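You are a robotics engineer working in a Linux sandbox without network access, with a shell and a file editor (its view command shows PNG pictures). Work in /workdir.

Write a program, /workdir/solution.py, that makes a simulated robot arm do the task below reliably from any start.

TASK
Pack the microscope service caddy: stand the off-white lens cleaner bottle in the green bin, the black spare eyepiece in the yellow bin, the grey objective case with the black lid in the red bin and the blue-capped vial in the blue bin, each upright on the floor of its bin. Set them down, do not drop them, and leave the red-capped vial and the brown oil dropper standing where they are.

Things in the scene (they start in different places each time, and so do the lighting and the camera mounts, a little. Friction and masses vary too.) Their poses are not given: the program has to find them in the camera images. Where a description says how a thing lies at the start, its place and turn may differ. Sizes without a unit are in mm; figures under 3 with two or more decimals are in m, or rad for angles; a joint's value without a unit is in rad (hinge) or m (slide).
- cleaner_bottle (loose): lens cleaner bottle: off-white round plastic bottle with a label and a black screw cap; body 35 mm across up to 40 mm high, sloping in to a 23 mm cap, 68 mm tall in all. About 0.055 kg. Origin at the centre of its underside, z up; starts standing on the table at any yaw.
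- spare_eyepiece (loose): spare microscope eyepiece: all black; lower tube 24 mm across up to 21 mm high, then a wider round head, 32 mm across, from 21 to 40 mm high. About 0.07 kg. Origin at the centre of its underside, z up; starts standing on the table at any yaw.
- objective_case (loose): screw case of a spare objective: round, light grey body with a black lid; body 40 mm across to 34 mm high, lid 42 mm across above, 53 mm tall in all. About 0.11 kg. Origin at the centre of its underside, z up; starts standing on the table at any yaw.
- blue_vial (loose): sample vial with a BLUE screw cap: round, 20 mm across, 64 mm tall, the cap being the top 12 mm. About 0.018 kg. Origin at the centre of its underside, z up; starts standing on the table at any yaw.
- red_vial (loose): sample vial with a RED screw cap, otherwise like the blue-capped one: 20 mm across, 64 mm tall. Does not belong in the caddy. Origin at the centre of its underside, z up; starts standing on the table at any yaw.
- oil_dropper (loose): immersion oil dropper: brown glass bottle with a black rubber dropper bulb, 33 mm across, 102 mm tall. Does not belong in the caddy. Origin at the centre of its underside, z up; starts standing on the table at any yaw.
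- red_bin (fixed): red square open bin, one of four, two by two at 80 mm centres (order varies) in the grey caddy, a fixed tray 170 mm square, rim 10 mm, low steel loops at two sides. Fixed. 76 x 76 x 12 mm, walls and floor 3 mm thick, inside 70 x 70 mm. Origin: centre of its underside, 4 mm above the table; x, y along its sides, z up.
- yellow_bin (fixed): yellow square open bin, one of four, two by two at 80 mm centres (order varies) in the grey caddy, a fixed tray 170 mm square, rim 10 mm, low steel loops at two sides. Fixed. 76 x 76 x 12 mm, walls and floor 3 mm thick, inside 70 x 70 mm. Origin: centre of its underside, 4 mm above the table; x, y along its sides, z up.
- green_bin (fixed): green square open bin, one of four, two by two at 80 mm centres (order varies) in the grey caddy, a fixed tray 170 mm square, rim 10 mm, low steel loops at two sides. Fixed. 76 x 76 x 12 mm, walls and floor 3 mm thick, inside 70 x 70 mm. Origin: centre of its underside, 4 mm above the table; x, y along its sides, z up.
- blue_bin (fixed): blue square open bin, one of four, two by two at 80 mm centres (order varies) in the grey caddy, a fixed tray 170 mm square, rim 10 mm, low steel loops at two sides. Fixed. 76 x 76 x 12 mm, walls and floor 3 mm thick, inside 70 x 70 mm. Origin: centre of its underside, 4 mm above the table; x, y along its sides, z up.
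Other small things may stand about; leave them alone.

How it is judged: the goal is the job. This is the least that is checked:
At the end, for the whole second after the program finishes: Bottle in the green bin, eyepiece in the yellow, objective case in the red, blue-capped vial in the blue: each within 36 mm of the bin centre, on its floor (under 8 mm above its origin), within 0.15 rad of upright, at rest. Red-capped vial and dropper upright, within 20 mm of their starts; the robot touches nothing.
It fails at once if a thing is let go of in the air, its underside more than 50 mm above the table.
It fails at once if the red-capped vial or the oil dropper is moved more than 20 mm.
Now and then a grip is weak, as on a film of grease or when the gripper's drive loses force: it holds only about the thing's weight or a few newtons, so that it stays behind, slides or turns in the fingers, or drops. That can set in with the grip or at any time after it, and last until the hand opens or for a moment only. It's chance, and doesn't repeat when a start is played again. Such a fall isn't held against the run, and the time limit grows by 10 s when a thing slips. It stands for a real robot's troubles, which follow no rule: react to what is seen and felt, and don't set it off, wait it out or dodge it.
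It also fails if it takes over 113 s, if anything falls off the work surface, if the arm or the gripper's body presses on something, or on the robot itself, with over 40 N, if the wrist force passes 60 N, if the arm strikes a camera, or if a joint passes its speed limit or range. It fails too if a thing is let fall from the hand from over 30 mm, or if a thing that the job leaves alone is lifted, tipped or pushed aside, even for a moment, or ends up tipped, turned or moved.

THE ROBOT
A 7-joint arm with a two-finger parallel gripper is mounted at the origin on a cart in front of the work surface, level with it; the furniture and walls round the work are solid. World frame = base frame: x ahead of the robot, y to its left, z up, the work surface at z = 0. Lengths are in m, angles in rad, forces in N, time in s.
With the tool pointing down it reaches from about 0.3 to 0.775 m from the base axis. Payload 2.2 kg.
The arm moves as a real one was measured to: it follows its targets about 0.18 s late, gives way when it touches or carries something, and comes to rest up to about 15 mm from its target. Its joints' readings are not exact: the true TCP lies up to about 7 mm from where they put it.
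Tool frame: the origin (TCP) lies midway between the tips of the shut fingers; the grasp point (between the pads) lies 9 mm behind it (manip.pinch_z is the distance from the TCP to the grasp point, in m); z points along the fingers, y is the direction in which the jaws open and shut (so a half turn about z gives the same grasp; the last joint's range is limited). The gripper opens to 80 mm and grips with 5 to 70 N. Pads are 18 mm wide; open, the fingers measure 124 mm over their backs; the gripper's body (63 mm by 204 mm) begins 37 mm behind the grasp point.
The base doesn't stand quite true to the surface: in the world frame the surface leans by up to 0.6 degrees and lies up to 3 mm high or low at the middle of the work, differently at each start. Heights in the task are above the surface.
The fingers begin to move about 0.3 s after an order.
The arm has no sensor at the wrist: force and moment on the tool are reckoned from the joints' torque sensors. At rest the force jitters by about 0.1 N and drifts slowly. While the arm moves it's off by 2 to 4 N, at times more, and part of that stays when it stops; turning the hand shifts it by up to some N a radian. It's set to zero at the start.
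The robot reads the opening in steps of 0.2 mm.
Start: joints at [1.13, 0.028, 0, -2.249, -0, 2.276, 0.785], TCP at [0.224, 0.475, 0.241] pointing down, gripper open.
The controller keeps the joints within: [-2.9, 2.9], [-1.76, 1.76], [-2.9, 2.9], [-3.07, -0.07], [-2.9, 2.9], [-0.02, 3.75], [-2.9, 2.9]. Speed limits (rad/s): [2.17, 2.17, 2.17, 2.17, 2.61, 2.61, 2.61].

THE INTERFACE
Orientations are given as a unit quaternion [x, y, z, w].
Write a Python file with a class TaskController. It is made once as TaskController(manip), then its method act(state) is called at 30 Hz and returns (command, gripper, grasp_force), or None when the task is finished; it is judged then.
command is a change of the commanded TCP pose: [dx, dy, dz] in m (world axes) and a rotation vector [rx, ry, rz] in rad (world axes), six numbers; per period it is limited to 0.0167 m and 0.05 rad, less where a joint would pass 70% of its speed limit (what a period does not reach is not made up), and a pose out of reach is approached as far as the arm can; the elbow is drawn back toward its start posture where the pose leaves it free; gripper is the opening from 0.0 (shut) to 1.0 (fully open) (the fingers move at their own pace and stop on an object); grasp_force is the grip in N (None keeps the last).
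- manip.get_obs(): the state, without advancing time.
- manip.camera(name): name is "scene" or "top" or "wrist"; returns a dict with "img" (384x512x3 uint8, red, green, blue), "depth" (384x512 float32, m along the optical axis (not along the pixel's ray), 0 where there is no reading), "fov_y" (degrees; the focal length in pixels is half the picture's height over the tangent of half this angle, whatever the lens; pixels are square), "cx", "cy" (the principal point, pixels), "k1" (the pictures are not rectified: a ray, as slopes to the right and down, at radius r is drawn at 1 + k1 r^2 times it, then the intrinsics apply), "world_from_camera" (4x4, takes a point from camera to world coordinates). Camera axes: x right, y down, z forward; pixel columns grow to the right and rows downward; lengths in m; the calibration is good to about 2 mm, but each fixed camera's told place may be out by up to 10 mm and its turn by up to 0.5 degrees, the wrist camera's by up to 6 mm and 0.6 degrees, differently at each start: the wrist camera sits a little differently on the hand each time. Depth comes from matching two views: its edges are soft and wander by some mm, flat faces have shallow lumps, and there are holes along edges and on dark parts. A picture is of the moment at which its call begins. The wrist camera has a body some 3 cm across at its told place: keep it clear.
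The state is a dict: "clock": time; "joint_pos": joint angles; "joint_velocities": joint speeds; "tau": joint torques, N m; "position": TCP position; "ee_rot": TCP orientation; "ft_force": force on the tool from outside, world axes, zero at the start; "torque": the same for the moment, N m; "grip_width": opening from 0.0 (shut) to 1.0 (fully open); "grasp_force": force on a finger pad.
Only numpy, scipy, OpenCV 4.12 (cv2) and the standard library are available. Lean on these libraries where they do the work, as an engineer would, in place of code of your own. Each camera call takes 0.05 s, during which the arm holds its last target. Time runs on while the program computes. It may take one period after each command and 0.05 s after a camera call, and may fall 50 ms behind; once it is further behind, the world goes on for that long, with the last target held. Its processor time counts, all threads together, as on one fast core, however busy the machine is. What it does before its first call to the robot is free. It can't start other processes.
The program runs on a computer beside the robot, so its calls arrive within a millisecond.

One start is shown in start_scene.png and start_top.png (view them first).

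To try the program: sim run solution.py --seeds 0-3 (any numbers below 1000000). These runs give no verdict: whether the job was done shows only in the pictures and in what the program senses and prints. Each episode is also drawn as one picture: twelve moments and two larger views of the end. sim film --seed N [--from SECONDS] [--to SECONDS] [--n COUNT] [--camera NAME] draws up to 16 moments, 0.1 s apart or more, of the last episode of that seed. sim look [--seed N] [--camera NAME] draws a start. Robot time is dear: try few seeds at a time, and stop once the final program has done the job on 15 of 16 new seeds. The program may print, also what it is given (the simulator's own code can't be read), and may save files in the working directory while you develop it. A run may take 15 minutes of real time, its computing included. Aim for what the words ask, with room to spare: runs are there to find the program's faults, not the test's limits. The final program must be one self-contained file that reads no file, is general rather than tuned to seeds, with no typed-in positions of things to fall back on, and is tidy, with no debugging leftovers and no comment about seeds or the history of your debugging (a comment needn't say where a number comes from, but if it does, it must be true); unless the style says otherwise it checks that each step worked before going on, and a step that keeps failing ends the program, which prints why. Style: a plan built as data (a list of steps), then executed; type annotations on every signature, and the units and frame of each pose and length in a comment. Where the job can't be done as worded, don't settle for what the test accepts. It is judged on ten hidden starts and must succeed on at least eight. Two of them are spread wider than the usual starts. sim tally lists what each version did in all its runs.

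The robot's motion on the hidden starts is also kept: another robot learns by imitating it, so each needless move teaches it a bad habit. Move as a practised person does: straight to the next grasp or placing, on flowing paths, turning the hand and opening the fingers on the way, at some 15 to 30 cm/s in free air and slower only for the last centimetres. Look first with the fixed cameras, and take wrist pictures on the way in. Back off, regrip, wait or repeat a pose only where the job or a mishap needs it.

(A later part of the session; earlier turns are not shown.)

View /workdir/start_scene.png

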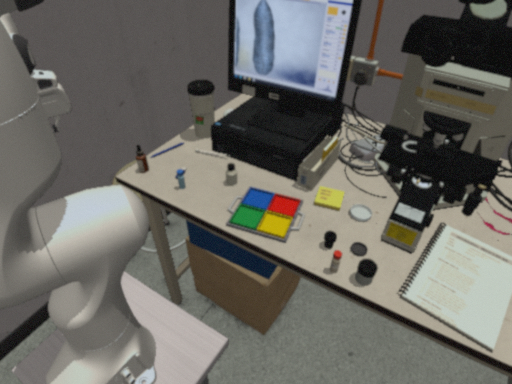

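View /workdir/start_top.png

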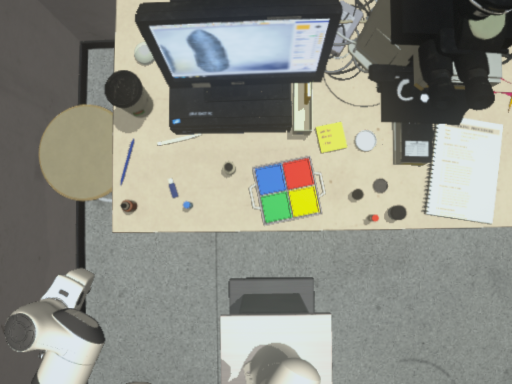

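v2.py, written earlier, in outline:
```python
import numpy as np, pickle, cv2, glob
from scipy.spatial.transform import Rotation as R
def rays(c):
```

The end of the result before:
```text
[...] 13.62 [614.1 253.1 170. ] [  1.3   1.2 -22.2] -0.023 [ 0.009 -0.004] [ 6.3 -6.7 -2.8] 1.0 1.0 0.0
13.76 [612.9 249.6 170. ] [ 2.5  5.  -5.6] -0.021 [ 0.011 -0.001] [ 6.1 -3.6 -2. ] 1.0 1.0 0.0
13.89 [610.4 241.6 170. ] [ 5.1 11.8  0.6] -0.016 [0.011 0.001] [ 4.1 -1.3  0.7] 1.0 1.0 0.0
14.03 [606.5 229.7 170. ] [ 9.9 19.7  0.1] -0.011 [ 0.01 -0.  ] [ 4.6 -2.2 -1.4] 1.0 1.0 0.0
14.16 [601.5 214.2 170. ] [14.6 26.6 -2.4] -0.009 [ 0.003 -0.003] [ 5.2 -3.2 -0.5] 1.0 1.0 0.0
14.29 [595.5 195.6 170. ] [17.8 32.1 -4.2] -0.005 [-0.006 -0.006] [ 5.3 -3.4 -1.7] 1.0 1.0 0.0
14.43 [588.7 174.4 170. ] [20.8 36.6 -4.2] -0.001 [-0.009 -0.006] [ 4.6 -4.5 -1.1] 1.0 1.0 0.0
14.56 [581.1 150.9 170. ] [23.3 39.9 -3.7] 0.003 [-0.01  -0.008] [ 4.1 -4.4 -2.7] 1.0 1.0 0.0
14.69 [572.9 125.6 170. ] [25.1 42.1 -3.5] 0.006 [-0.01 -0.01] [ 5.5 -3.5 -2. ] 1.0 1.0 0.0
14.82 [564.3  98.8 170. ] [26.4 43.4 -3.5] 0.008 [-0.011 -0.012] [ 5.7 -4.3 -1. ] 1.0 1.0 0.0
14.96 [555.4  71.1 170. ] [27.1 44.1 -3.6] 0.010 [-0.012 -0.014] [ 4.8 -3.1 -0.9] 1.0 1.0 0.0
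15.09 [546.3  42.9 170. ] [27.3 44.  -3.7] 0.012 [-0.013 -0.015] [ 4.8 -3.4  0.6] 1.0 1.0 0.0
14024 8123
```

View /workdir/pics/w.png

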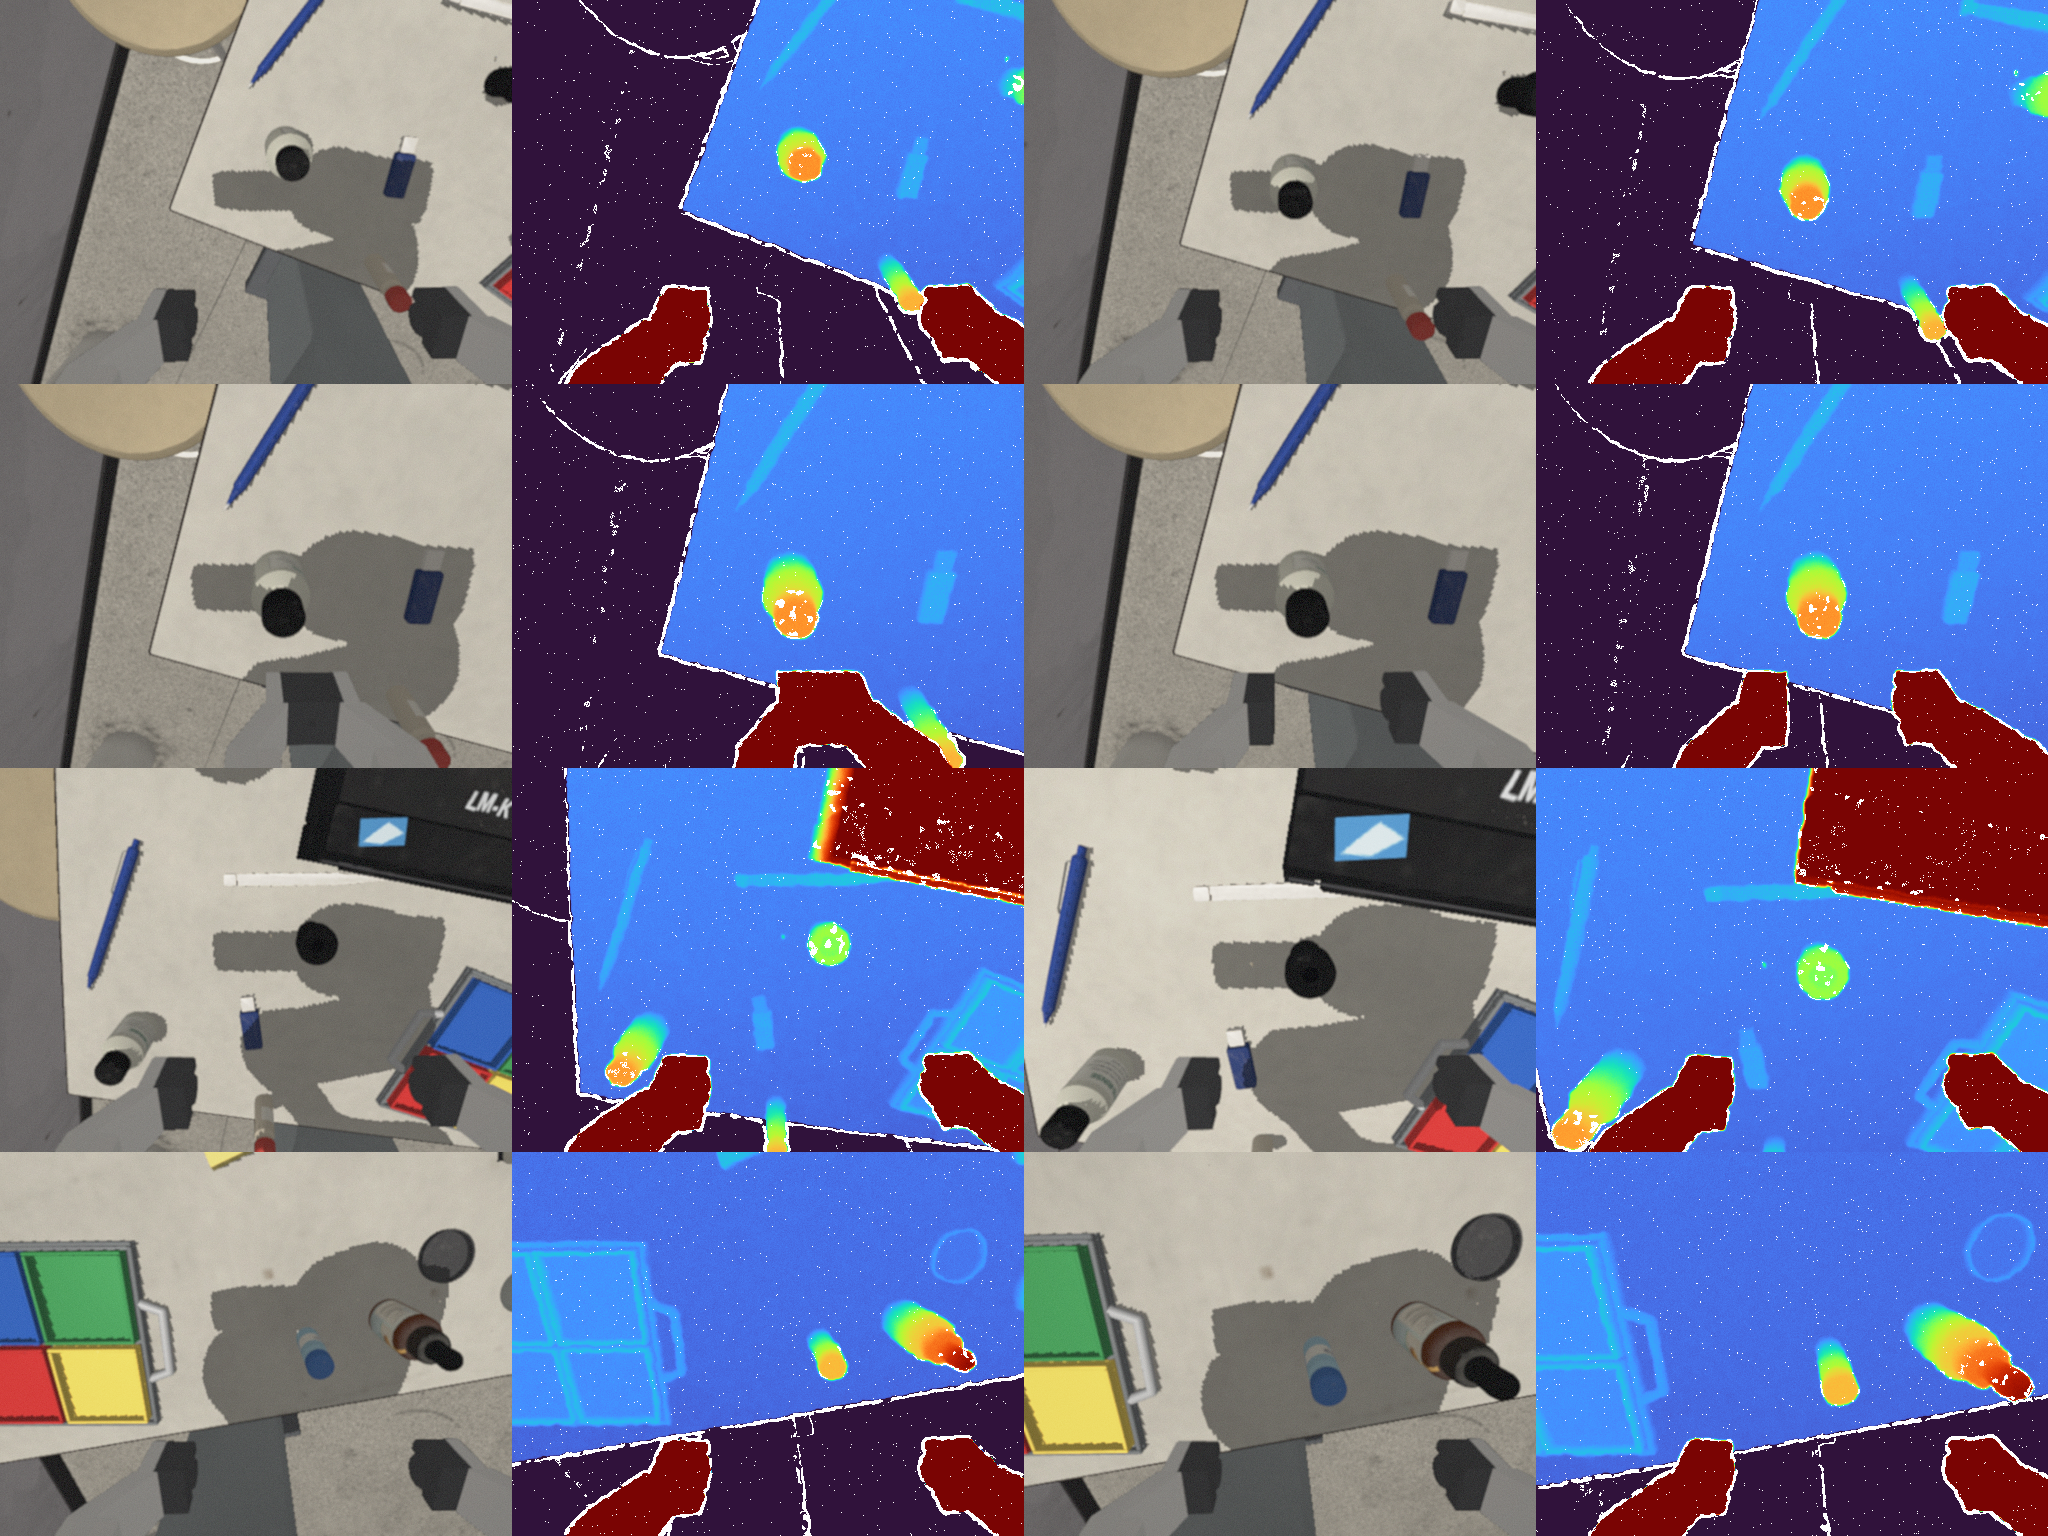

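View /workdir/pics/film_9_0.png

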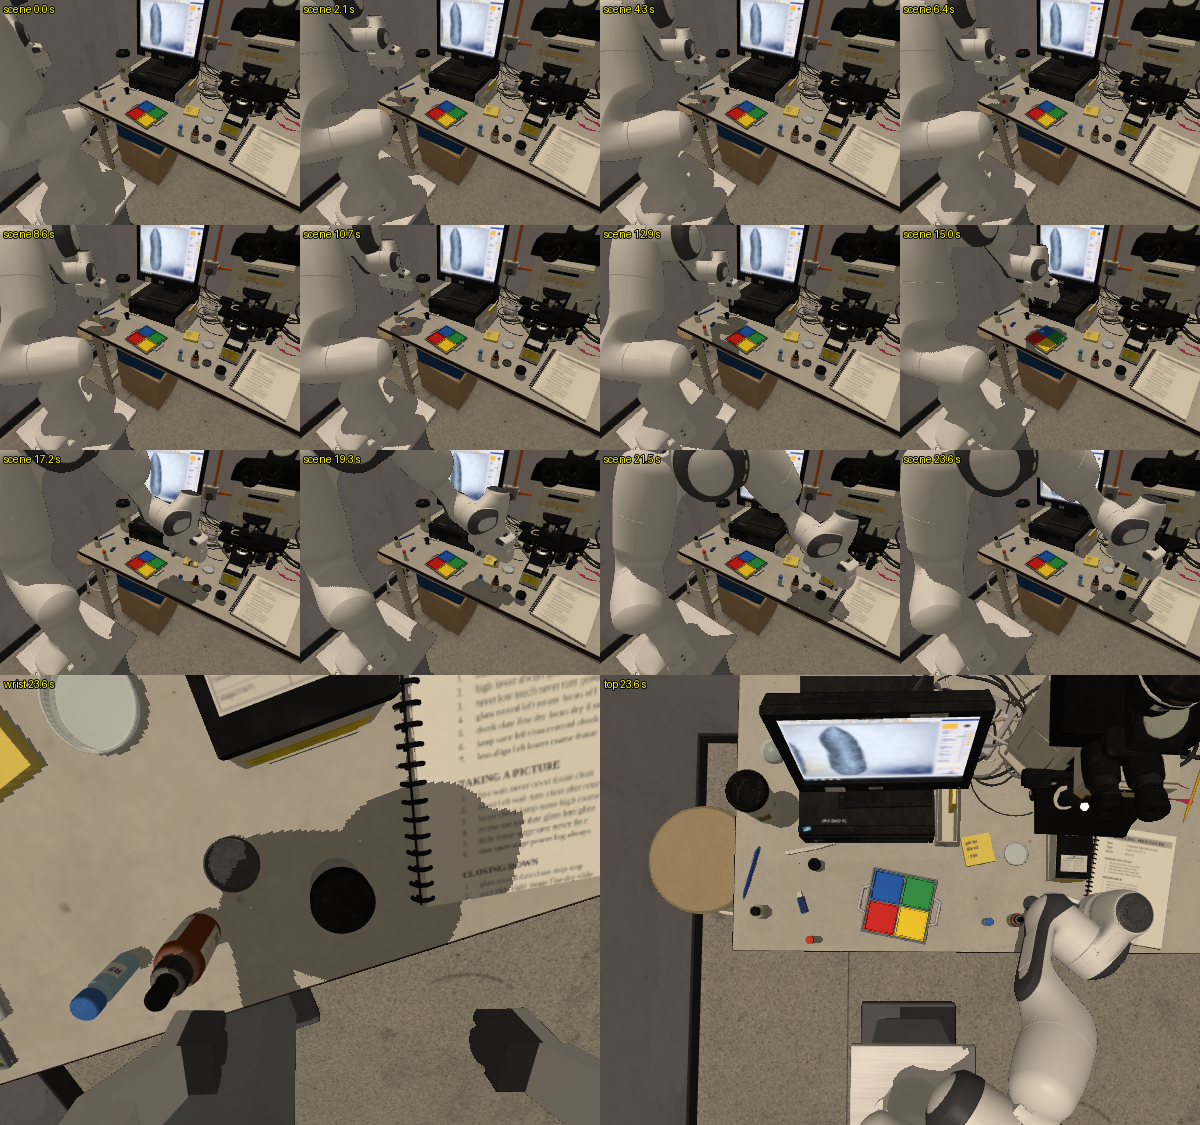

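```bash
cd /workdir; cat > v5.py <<'E'
from v2 import *
def tool(s,c):
    P=cloud(c)[c['depth']>0];M=R.from_quat(s['ee_rot']).as_matrix();return (P-s['position'])@M
log,pics=pickle.load(open('fly.pkl','rb'))
S=[(d['state'],d['wrist']) for d in D]+[pics[i] for i in (0,2,5,7,4)]
rows=[]
for s,c in S:
    Q=tool(s,c)*1000;Q=Q[(Q[:,2]<15)&(Q[:,2]>-50)&(abs(Q[:,0])<30)]
    im=np.zeros((300,900,3),np.uint8)
    for q in Q:
        col=(255,255,0) if q[1]>0 else (0,200,255)
        try:
            im[int(230+q[2]*4),int(100+q[0]*4)]=col; im[int(230+q[2]*4),int(550+q[1]*4)]=col
        except: pass
    im[230]=80;im[:,100]=80;im[:,550]=80;rows.append(im)
    o=[]
    for side in (-1,1):
        F=Q[(Q[:,1]*side>15)&(Q[:,1]*side<70)]
        tip=np.percentile(F[:,2],99)
        T=F[F[:,2]>tip-14]
        x=np.percentile(T[:,0],75)
        fr=T[T[:,0]>x-1.5]
        o+=[x,np.median(fr[:,1]),np.percentile(T[:,1]*side,3)*side,np.percentile(fr[:,2],98),tip]
    o=np.array(o);print(o.round(1),'  mean',((o[:5]+o[5:])/2).round(1))
cv2.imwrite('pics/f.png',np.vstack([np.hstack(rows[i:i+2]) for i in range(0,8,2)]))
for s,c in pics:
    P=cloud(c);ok=c['depth']>0
    d=np.linalg.norm(P[...,:2]-s['position'][:2],axis=-1)
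    Q=P[ok&(d<.12)&(abs(P[...,2])<.02)];t=np.median(Q[:,2])
    Q=P[ok&(d<.05)&(P[...,2]>t+.03)&(P[...,2]<t+.075)]
    top=np.percentile(Q[:,2],90);T=Q[Q[:,2]>top-.004]
    (cx,cy),r=cv2.minEnclosingCircle((T[:,:2]*1000).astype(np.float32))
    print(s['position'].round(3),round(t*1000,1),round((np.median(T[:,2])-t)*1000,1),(T[:,:2].mean(0)*1000).round(1),np.round([cx,cy,2*r],1),len(T))
E
python3 v5.py
```

View /workdir/pics/f.png

```text
[  4.1 -45.6 -38.8  -2.9   0.1   3.4  47.1  40.5  -2.9   0.7]   mean [ 3.8  0.7  0.9 -2.9  0.4]
[  8.6 -46.1 -39.3  -5.2  -1.5   8.5  47.3  40.6  -4.9  -0.6]   mean [ 8.5  0.6  0.7 -5.  -1. ]
[  5.  -44.4 -37.6  -4.8   0.2   4.9  49.1  42.4  -4.3   0.6]   mean [ 4.9  2.4  2.4 -4.5  0.4]
[  6.  -50.3 -43.6  -4.3  -1.2   6.1  42.7  35.9  -4.1  -0.5]   mean [ 6.  -3.8 -3.9 -4.2 -0.8]
[  9.1 -45.9 -39.4   1.    2.3   9.5  46.6  39.9   1.2   4.4]   mean [9.3 0.4 0.2 1.1 3.3]
[ 12.  -44.8 -38.2  -0.6   0.3  11.3  48.1  41.5   0.1   3.1]   mean [11.7  1.6  1.7 -0.2  1.7]
[  8.2 -44.6 -37.7  -7.4  -3.    8.2  48.7  42.   -6.7  -2.4]   mean [ 8.2  2.1  2.1 -7.  -2.7]
[  8.3 -47.8 -41.5  -4.7  -2.1   8.6  44.8  37.9  -4.8  -0.6]   mean [ 8.5 -1.5 -1.8 -4.7 -1.4]
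[  5.  -44.4 -37.5  -4.8  -0.9   4.9  48.8  42.3  -3.5   0.6]   mean [ 4.9  2.2  2.4 -4.2 -0.2]
[  5.  -44.1 -37.5  -5.   -1.3   4.8  49.   42.4  -3.4   2. ]   mean [ 4.9  2.5  2.4 -4.2  0.3]
[  5.  -44.3 -37.5  -4.8  -0.    4.9  48.9  42.3  -3.3   0.7]   mean [ 5.   2.3  2.4 -4.1  0.4]
[  4.9 -44.5 -37.5  -4.7   1.5   4.7  48.8  42.2  -3.2   2.7]   mean [ 4.8  2.1  2.4 -4.   2.1]
[  5.2 -24.7 -17.7  -5.   -0.3   5.1  29.4  22.4  -4.1   0. ]   mean [ 5.1  2.3  2.4 -4.6 -0.1]
[0.47  0.39  0.179] 9.4 67.9 [494.4 390.9] [493.8 390.1  23. ] 765
[0.494 0.385 0.161] 9.5 67.6 [494.5 391.2] [493.6 390.   23.3] 776
[0.494 0.387 0.121] 9.6 67.6 [493.9 390.5] [493.2 389.7  24.1] 1058
[0.493 0.388 0.12 ] 9.6 67.5 [494.2 390.6] [487.  376.   53.1] 1133
[0.493 0.388 0.12 ] 9.5 67.5 [494.  391.1] [476.1 390.1  56.5] 1229
[0.601 0.278 0.169] 8.9 39.2 [615.6 249.6] [615.3 248.6  31.3] 815
[0.611 0.251 0.162] 8.5 39.2 [615.7 249.9] [614.5 248.6  31. ] 931
[0.611 0.252 0.12 ] 8.7 39.4 [615.2 249.1] [613.7 249.2  31.4] 1499
[ 0.487 -0.166  0.167] 5.7 64.1 [ 467.8 -191.9] [ 466.6 -192.9   20. ] 505
[ 0.478 -0.183  0.161] 5.5 64.2 [ 467.3 -191.7] [ 466.2 -192.    19.4] 537
[ 0.475 -0.182  0.121] 5.6 64.1 [ 468.1 -190.9] [ 466.5 -191.3   19.8] 811
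[ 0.469 -0.337  0.173] 5.1 53.0 [ 471.  -374.8] [ 470.5 -381.    40.9] 1124
[ 0.47  -0.367  0.162] 5.1 52.8 [ 470.7 -382.6] [ 469.8 -382.6   42.4] 2000
[ 0.472 -0.367  0.121] 5.1 52.8 [ 471.9 -381.6] [ 470.6 -381.9   42.4] 3035
```

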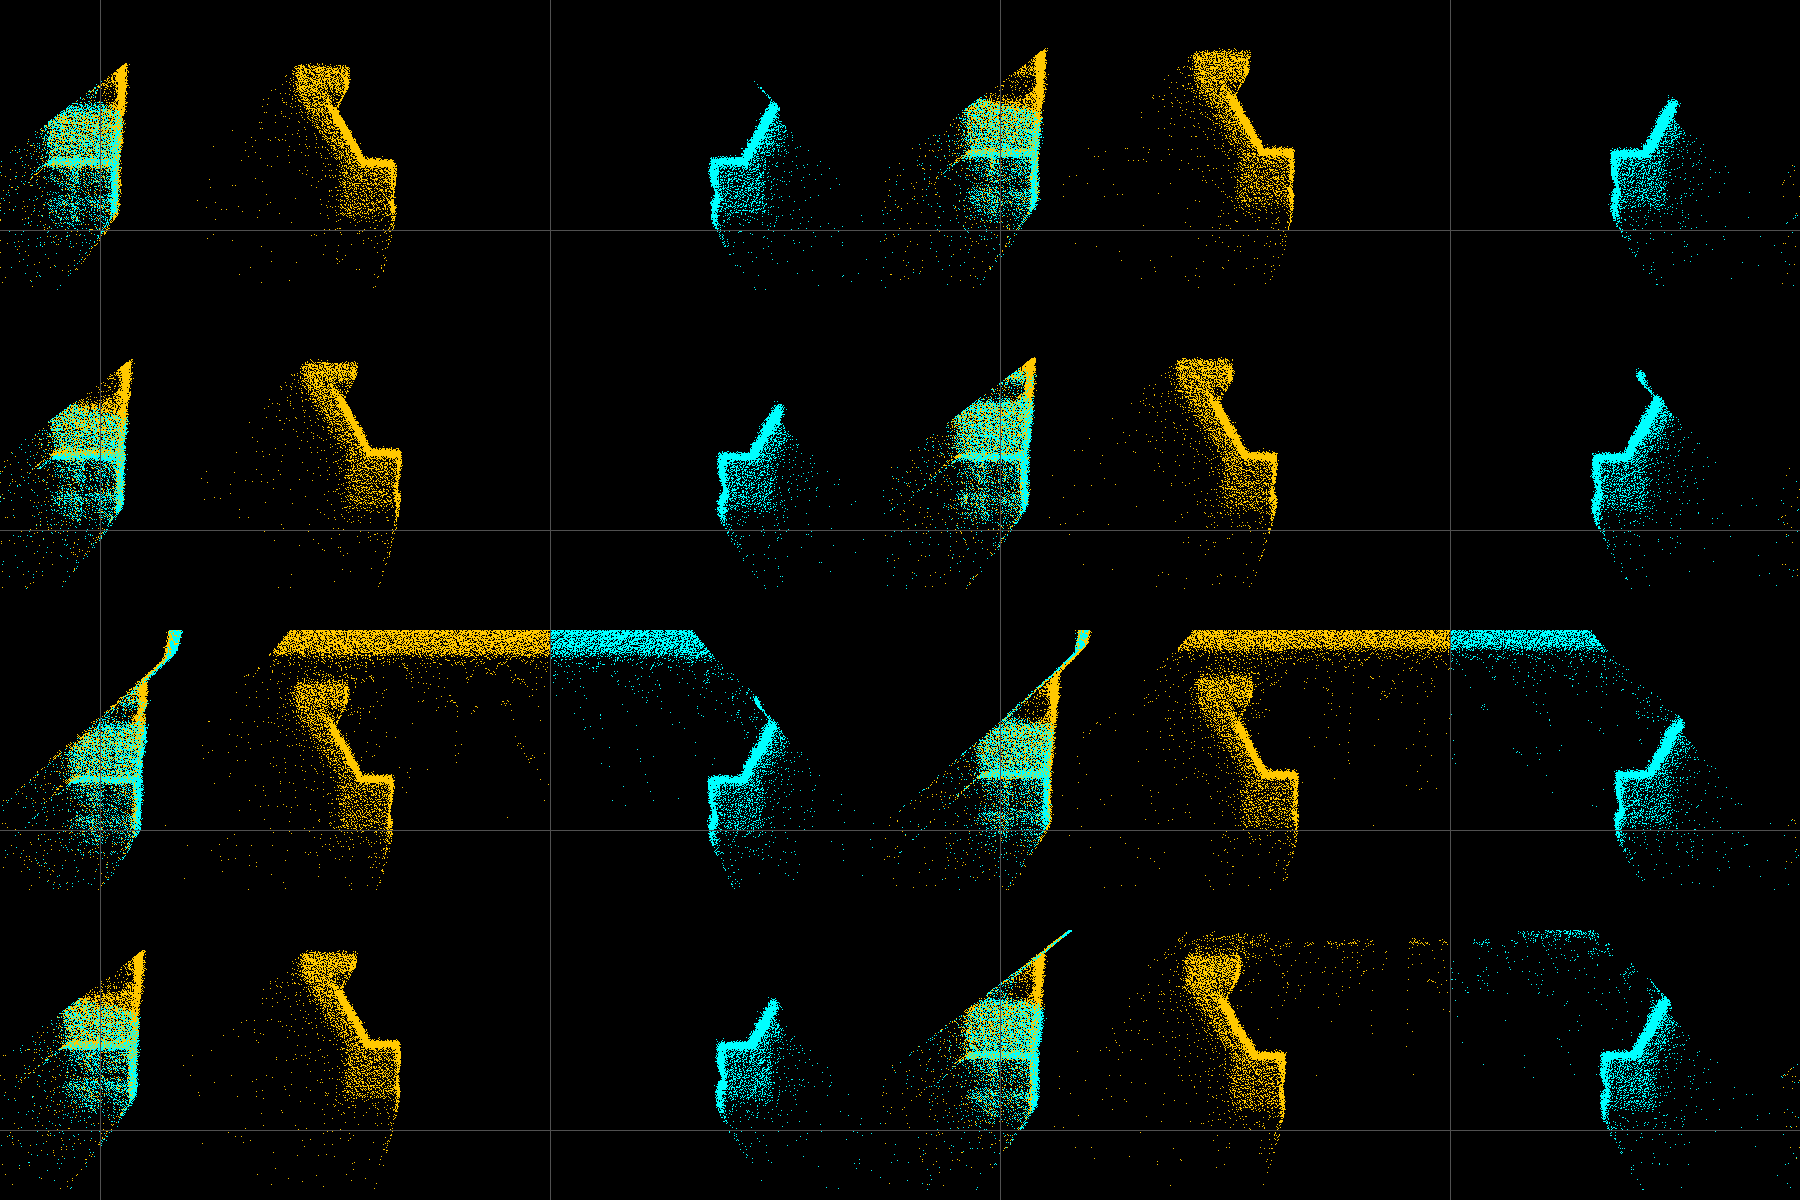

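```bash
cd /workdir; cat > v6.py <<'E'
from v2 import *
log,pics=pickle.load(open('fly.pkl','rb'))
im=np.zeros((900,1500,3),np.uint8)
for k,(idx,c0,t) in enumerate([((2,5,6),(493.6,390.2),9.4),((7,),(614.5,249.2),8.7),((10,13),(467,-191.3),5.5),((13,11),(470.8,-382),5.1),((10,13),(478,-262),5.3)]):
    for i in idx:
        s,c=pics[i];ok=c['depth']>0;P=cloud(c)[ok]*1000;col=c['img'][ok]
        if k==4:
            m=(np.linalg.norm(P[:,:2]-c0,axis=1)<25)&(P[:,2]>t+97)&(P[:,2]<t+106);c0=P[m,:2].mean(0);print(c0)
        r=np.linalg.norm(P[:,:2]-c0,axis=1);m=(r<28)&(P[:,2]>t-2)&(P[:,2]<t+105)
        for a,b,cc in zip(r[m],P[m,2]-t,col[m]): im[int(870-b*8),int(k*300+a*8)]=np.clip(cc[::-1].astype(int)+70,0,255)
for z in range(0,101,10): im[870-z*8,::4]=90
im[::4,::300]=200
for k in range(5): im[::4,k*300+80]=90;im[::4,k*300+160]=90
cv2.imwrite('pics/f.png',im)
t=np.array([l[0]['clock'] for l in log]);p=np.array([l[0]['position'] for l in log]);c=np.array([l[1] for l in log])
print(np.unique(np.diff(t).round(4)))
for lag in (.14,.16,.17,.18,.19,.2):
  for w in (0,.05,.1,.15):
    m=np.mean([np.c_[[np.interp(t-lag+o,t,c[:,k]) for k in range(3)]].T for o in np.linspace(-w,w,7)],0)
    e=p-m;print(lag,w,(e.std(0)*1000).round(2),(np.diff(e,axis=0).std(0)*1000).round(2))
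DH=[(0,.333,0),(0,0,-np.pi/2),(0,.316,np.pi/2),(.0825,0,np.pi/2),(-.0825,.384,-np.pi/2),(0,0,np.pi/2),(.088,0,np.pi/2)]
for l in log[::150]:
    T=np.eye(4)
    for (a,d,al),q in zip(DH,l[0]['joint_pos']):
        ca,sa,cq,sq=np.cos(al),np.sin(al),np.cos(q),np.sin(q)
        T=T@np.array([[cq,-sq,0,a],[sq*ca,cq*ca,-sa,-d*sa],[sq*sa,cq*sa,ca,d*ca],[0,0,0,1]])
    print(T[:3,:3].T@(l[0]['position']-T[:3,3]),R.from_matrix(T[:3,:3].T@R.from_quat(l[0]['ee_rot']).as_matrix()).as_rotvec(),l[0]['joint_pos'])
E
python3 v6.py
```

View /workdir/pics/f.png

```text
[ 473.1139 -261.2758]
[ 469.1246 -265.6402]
[0.0333 0.0334 0.0833 0.0834 0.1917]
0.14 0 [7.02 6.93 5.46] [0.31 0.37 0.84]
0.14 0.05 [7.01 6.94 5.43] [0.3  0.37 0.81]
0.14 0.1 [7.01 6.95 5.34] [0.3  0.37 0.75]
0.14 0.15 [7.   6.99 5.26] [0.3  0.37 0.69]
0.16 0 [6.29 5.85 4.74] [0.27 0.31 0.74]
0.16 0.05 [6.29 5.86 4.7 ] [0.27 0.3  0.71]
0.16 0.1 [6.28 5.89 4.63] [0.27 0.3  0.65]
0.16 0.15 [6.28 5.94 4.57] [0.27 0.31 0.6 ]
0.17 0 [5.96 5.36 4.38] [0.26 0.28 0.69]
0.17 0.05 [5.96 5.37 4.35] [0.26 0.27 0.65]
0.17 0.1 [5.95 5.4  4.28] [0.25 0.27 0.6 ]
0.17 0.15 [5.95 5.46 4.23] [0.26 0.28 0.56]
0.18 0 [5.65 4.91 4.03] [0.25 0.25 0.64]
0.18 0.05 [5.65 4.91 4.  ] [0.24 0.24 0.6 ]
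0.18 0.1 [5.64 4.95 3.94] [0.24 0.24 0.55]
0.18 0.15 [5.64 5.02 3.89] [0.25 0.25 0.51]
0.19 0 [5.38 4.51 3.68] [0.24 0.23 0.59]
0.19 0.05 [5.37 4.52 3.65] [0.24 0.22 0.55]
0.19 0.1 [5.37 4.55 3.6 ] [0.23 0.22 0.5 ]
0.19 0.15 [5.36 4.63 3.57] [0.24 0.23 0.47]
0.2 0 [5.13 4.17 3.35] [0.24 0.21 0.54]
0.2 0.05 [5.13 4.18 3.32] [0.23 0.2  0.5 ]
0.2 0.1 [5.12 4.22 3.27] [0.23 0.2  0.45]
0.2 0.15 [5.12 4.31 3.25] [0.23 0.21 0.43]
[-0.     -0.      0.2192] [ 0.     -0.     -0.7854] [ 1.1299  0.0267  0.0001 -2.2479 -0.      2.2762  0.7854]
[-0.     -0.      0.2192] [ 0.     -0.     -0.7854] [ 0.7254  0.5015 -0.0633 -1.9089  0.0541  2.3993  1.0747]
[-0.     -0.      0.2192] [ 0.     -0.     -0.7854] [ 0.6789  0.5037 -0.0154 -1.7641  0.0238  2.2766  1.0981]
[-0.     -0.      0.2192] [ 0.     -0.     -0.7854] [ 0.1306  0.2032 -0.1538 -2.236   0.0238  2.4207  0.8081]
[-0.     -0.      0.2192] [ 0.     -0.     -0.7854] [-0.5266  0.3763 -0.1341 -2.0375  0.0368  2.4041  0.4531]
```

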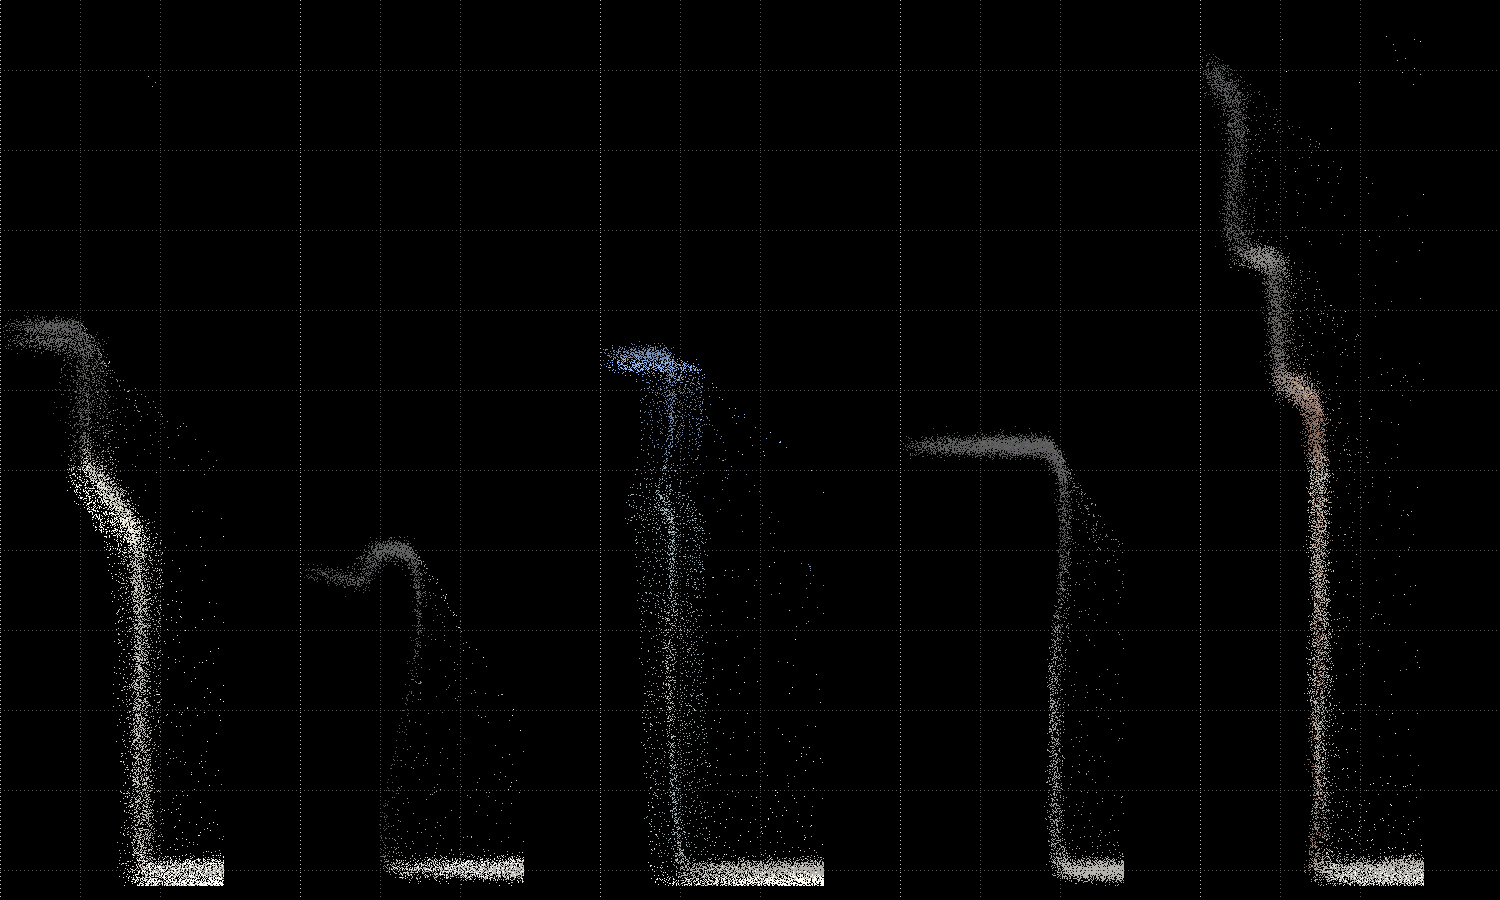

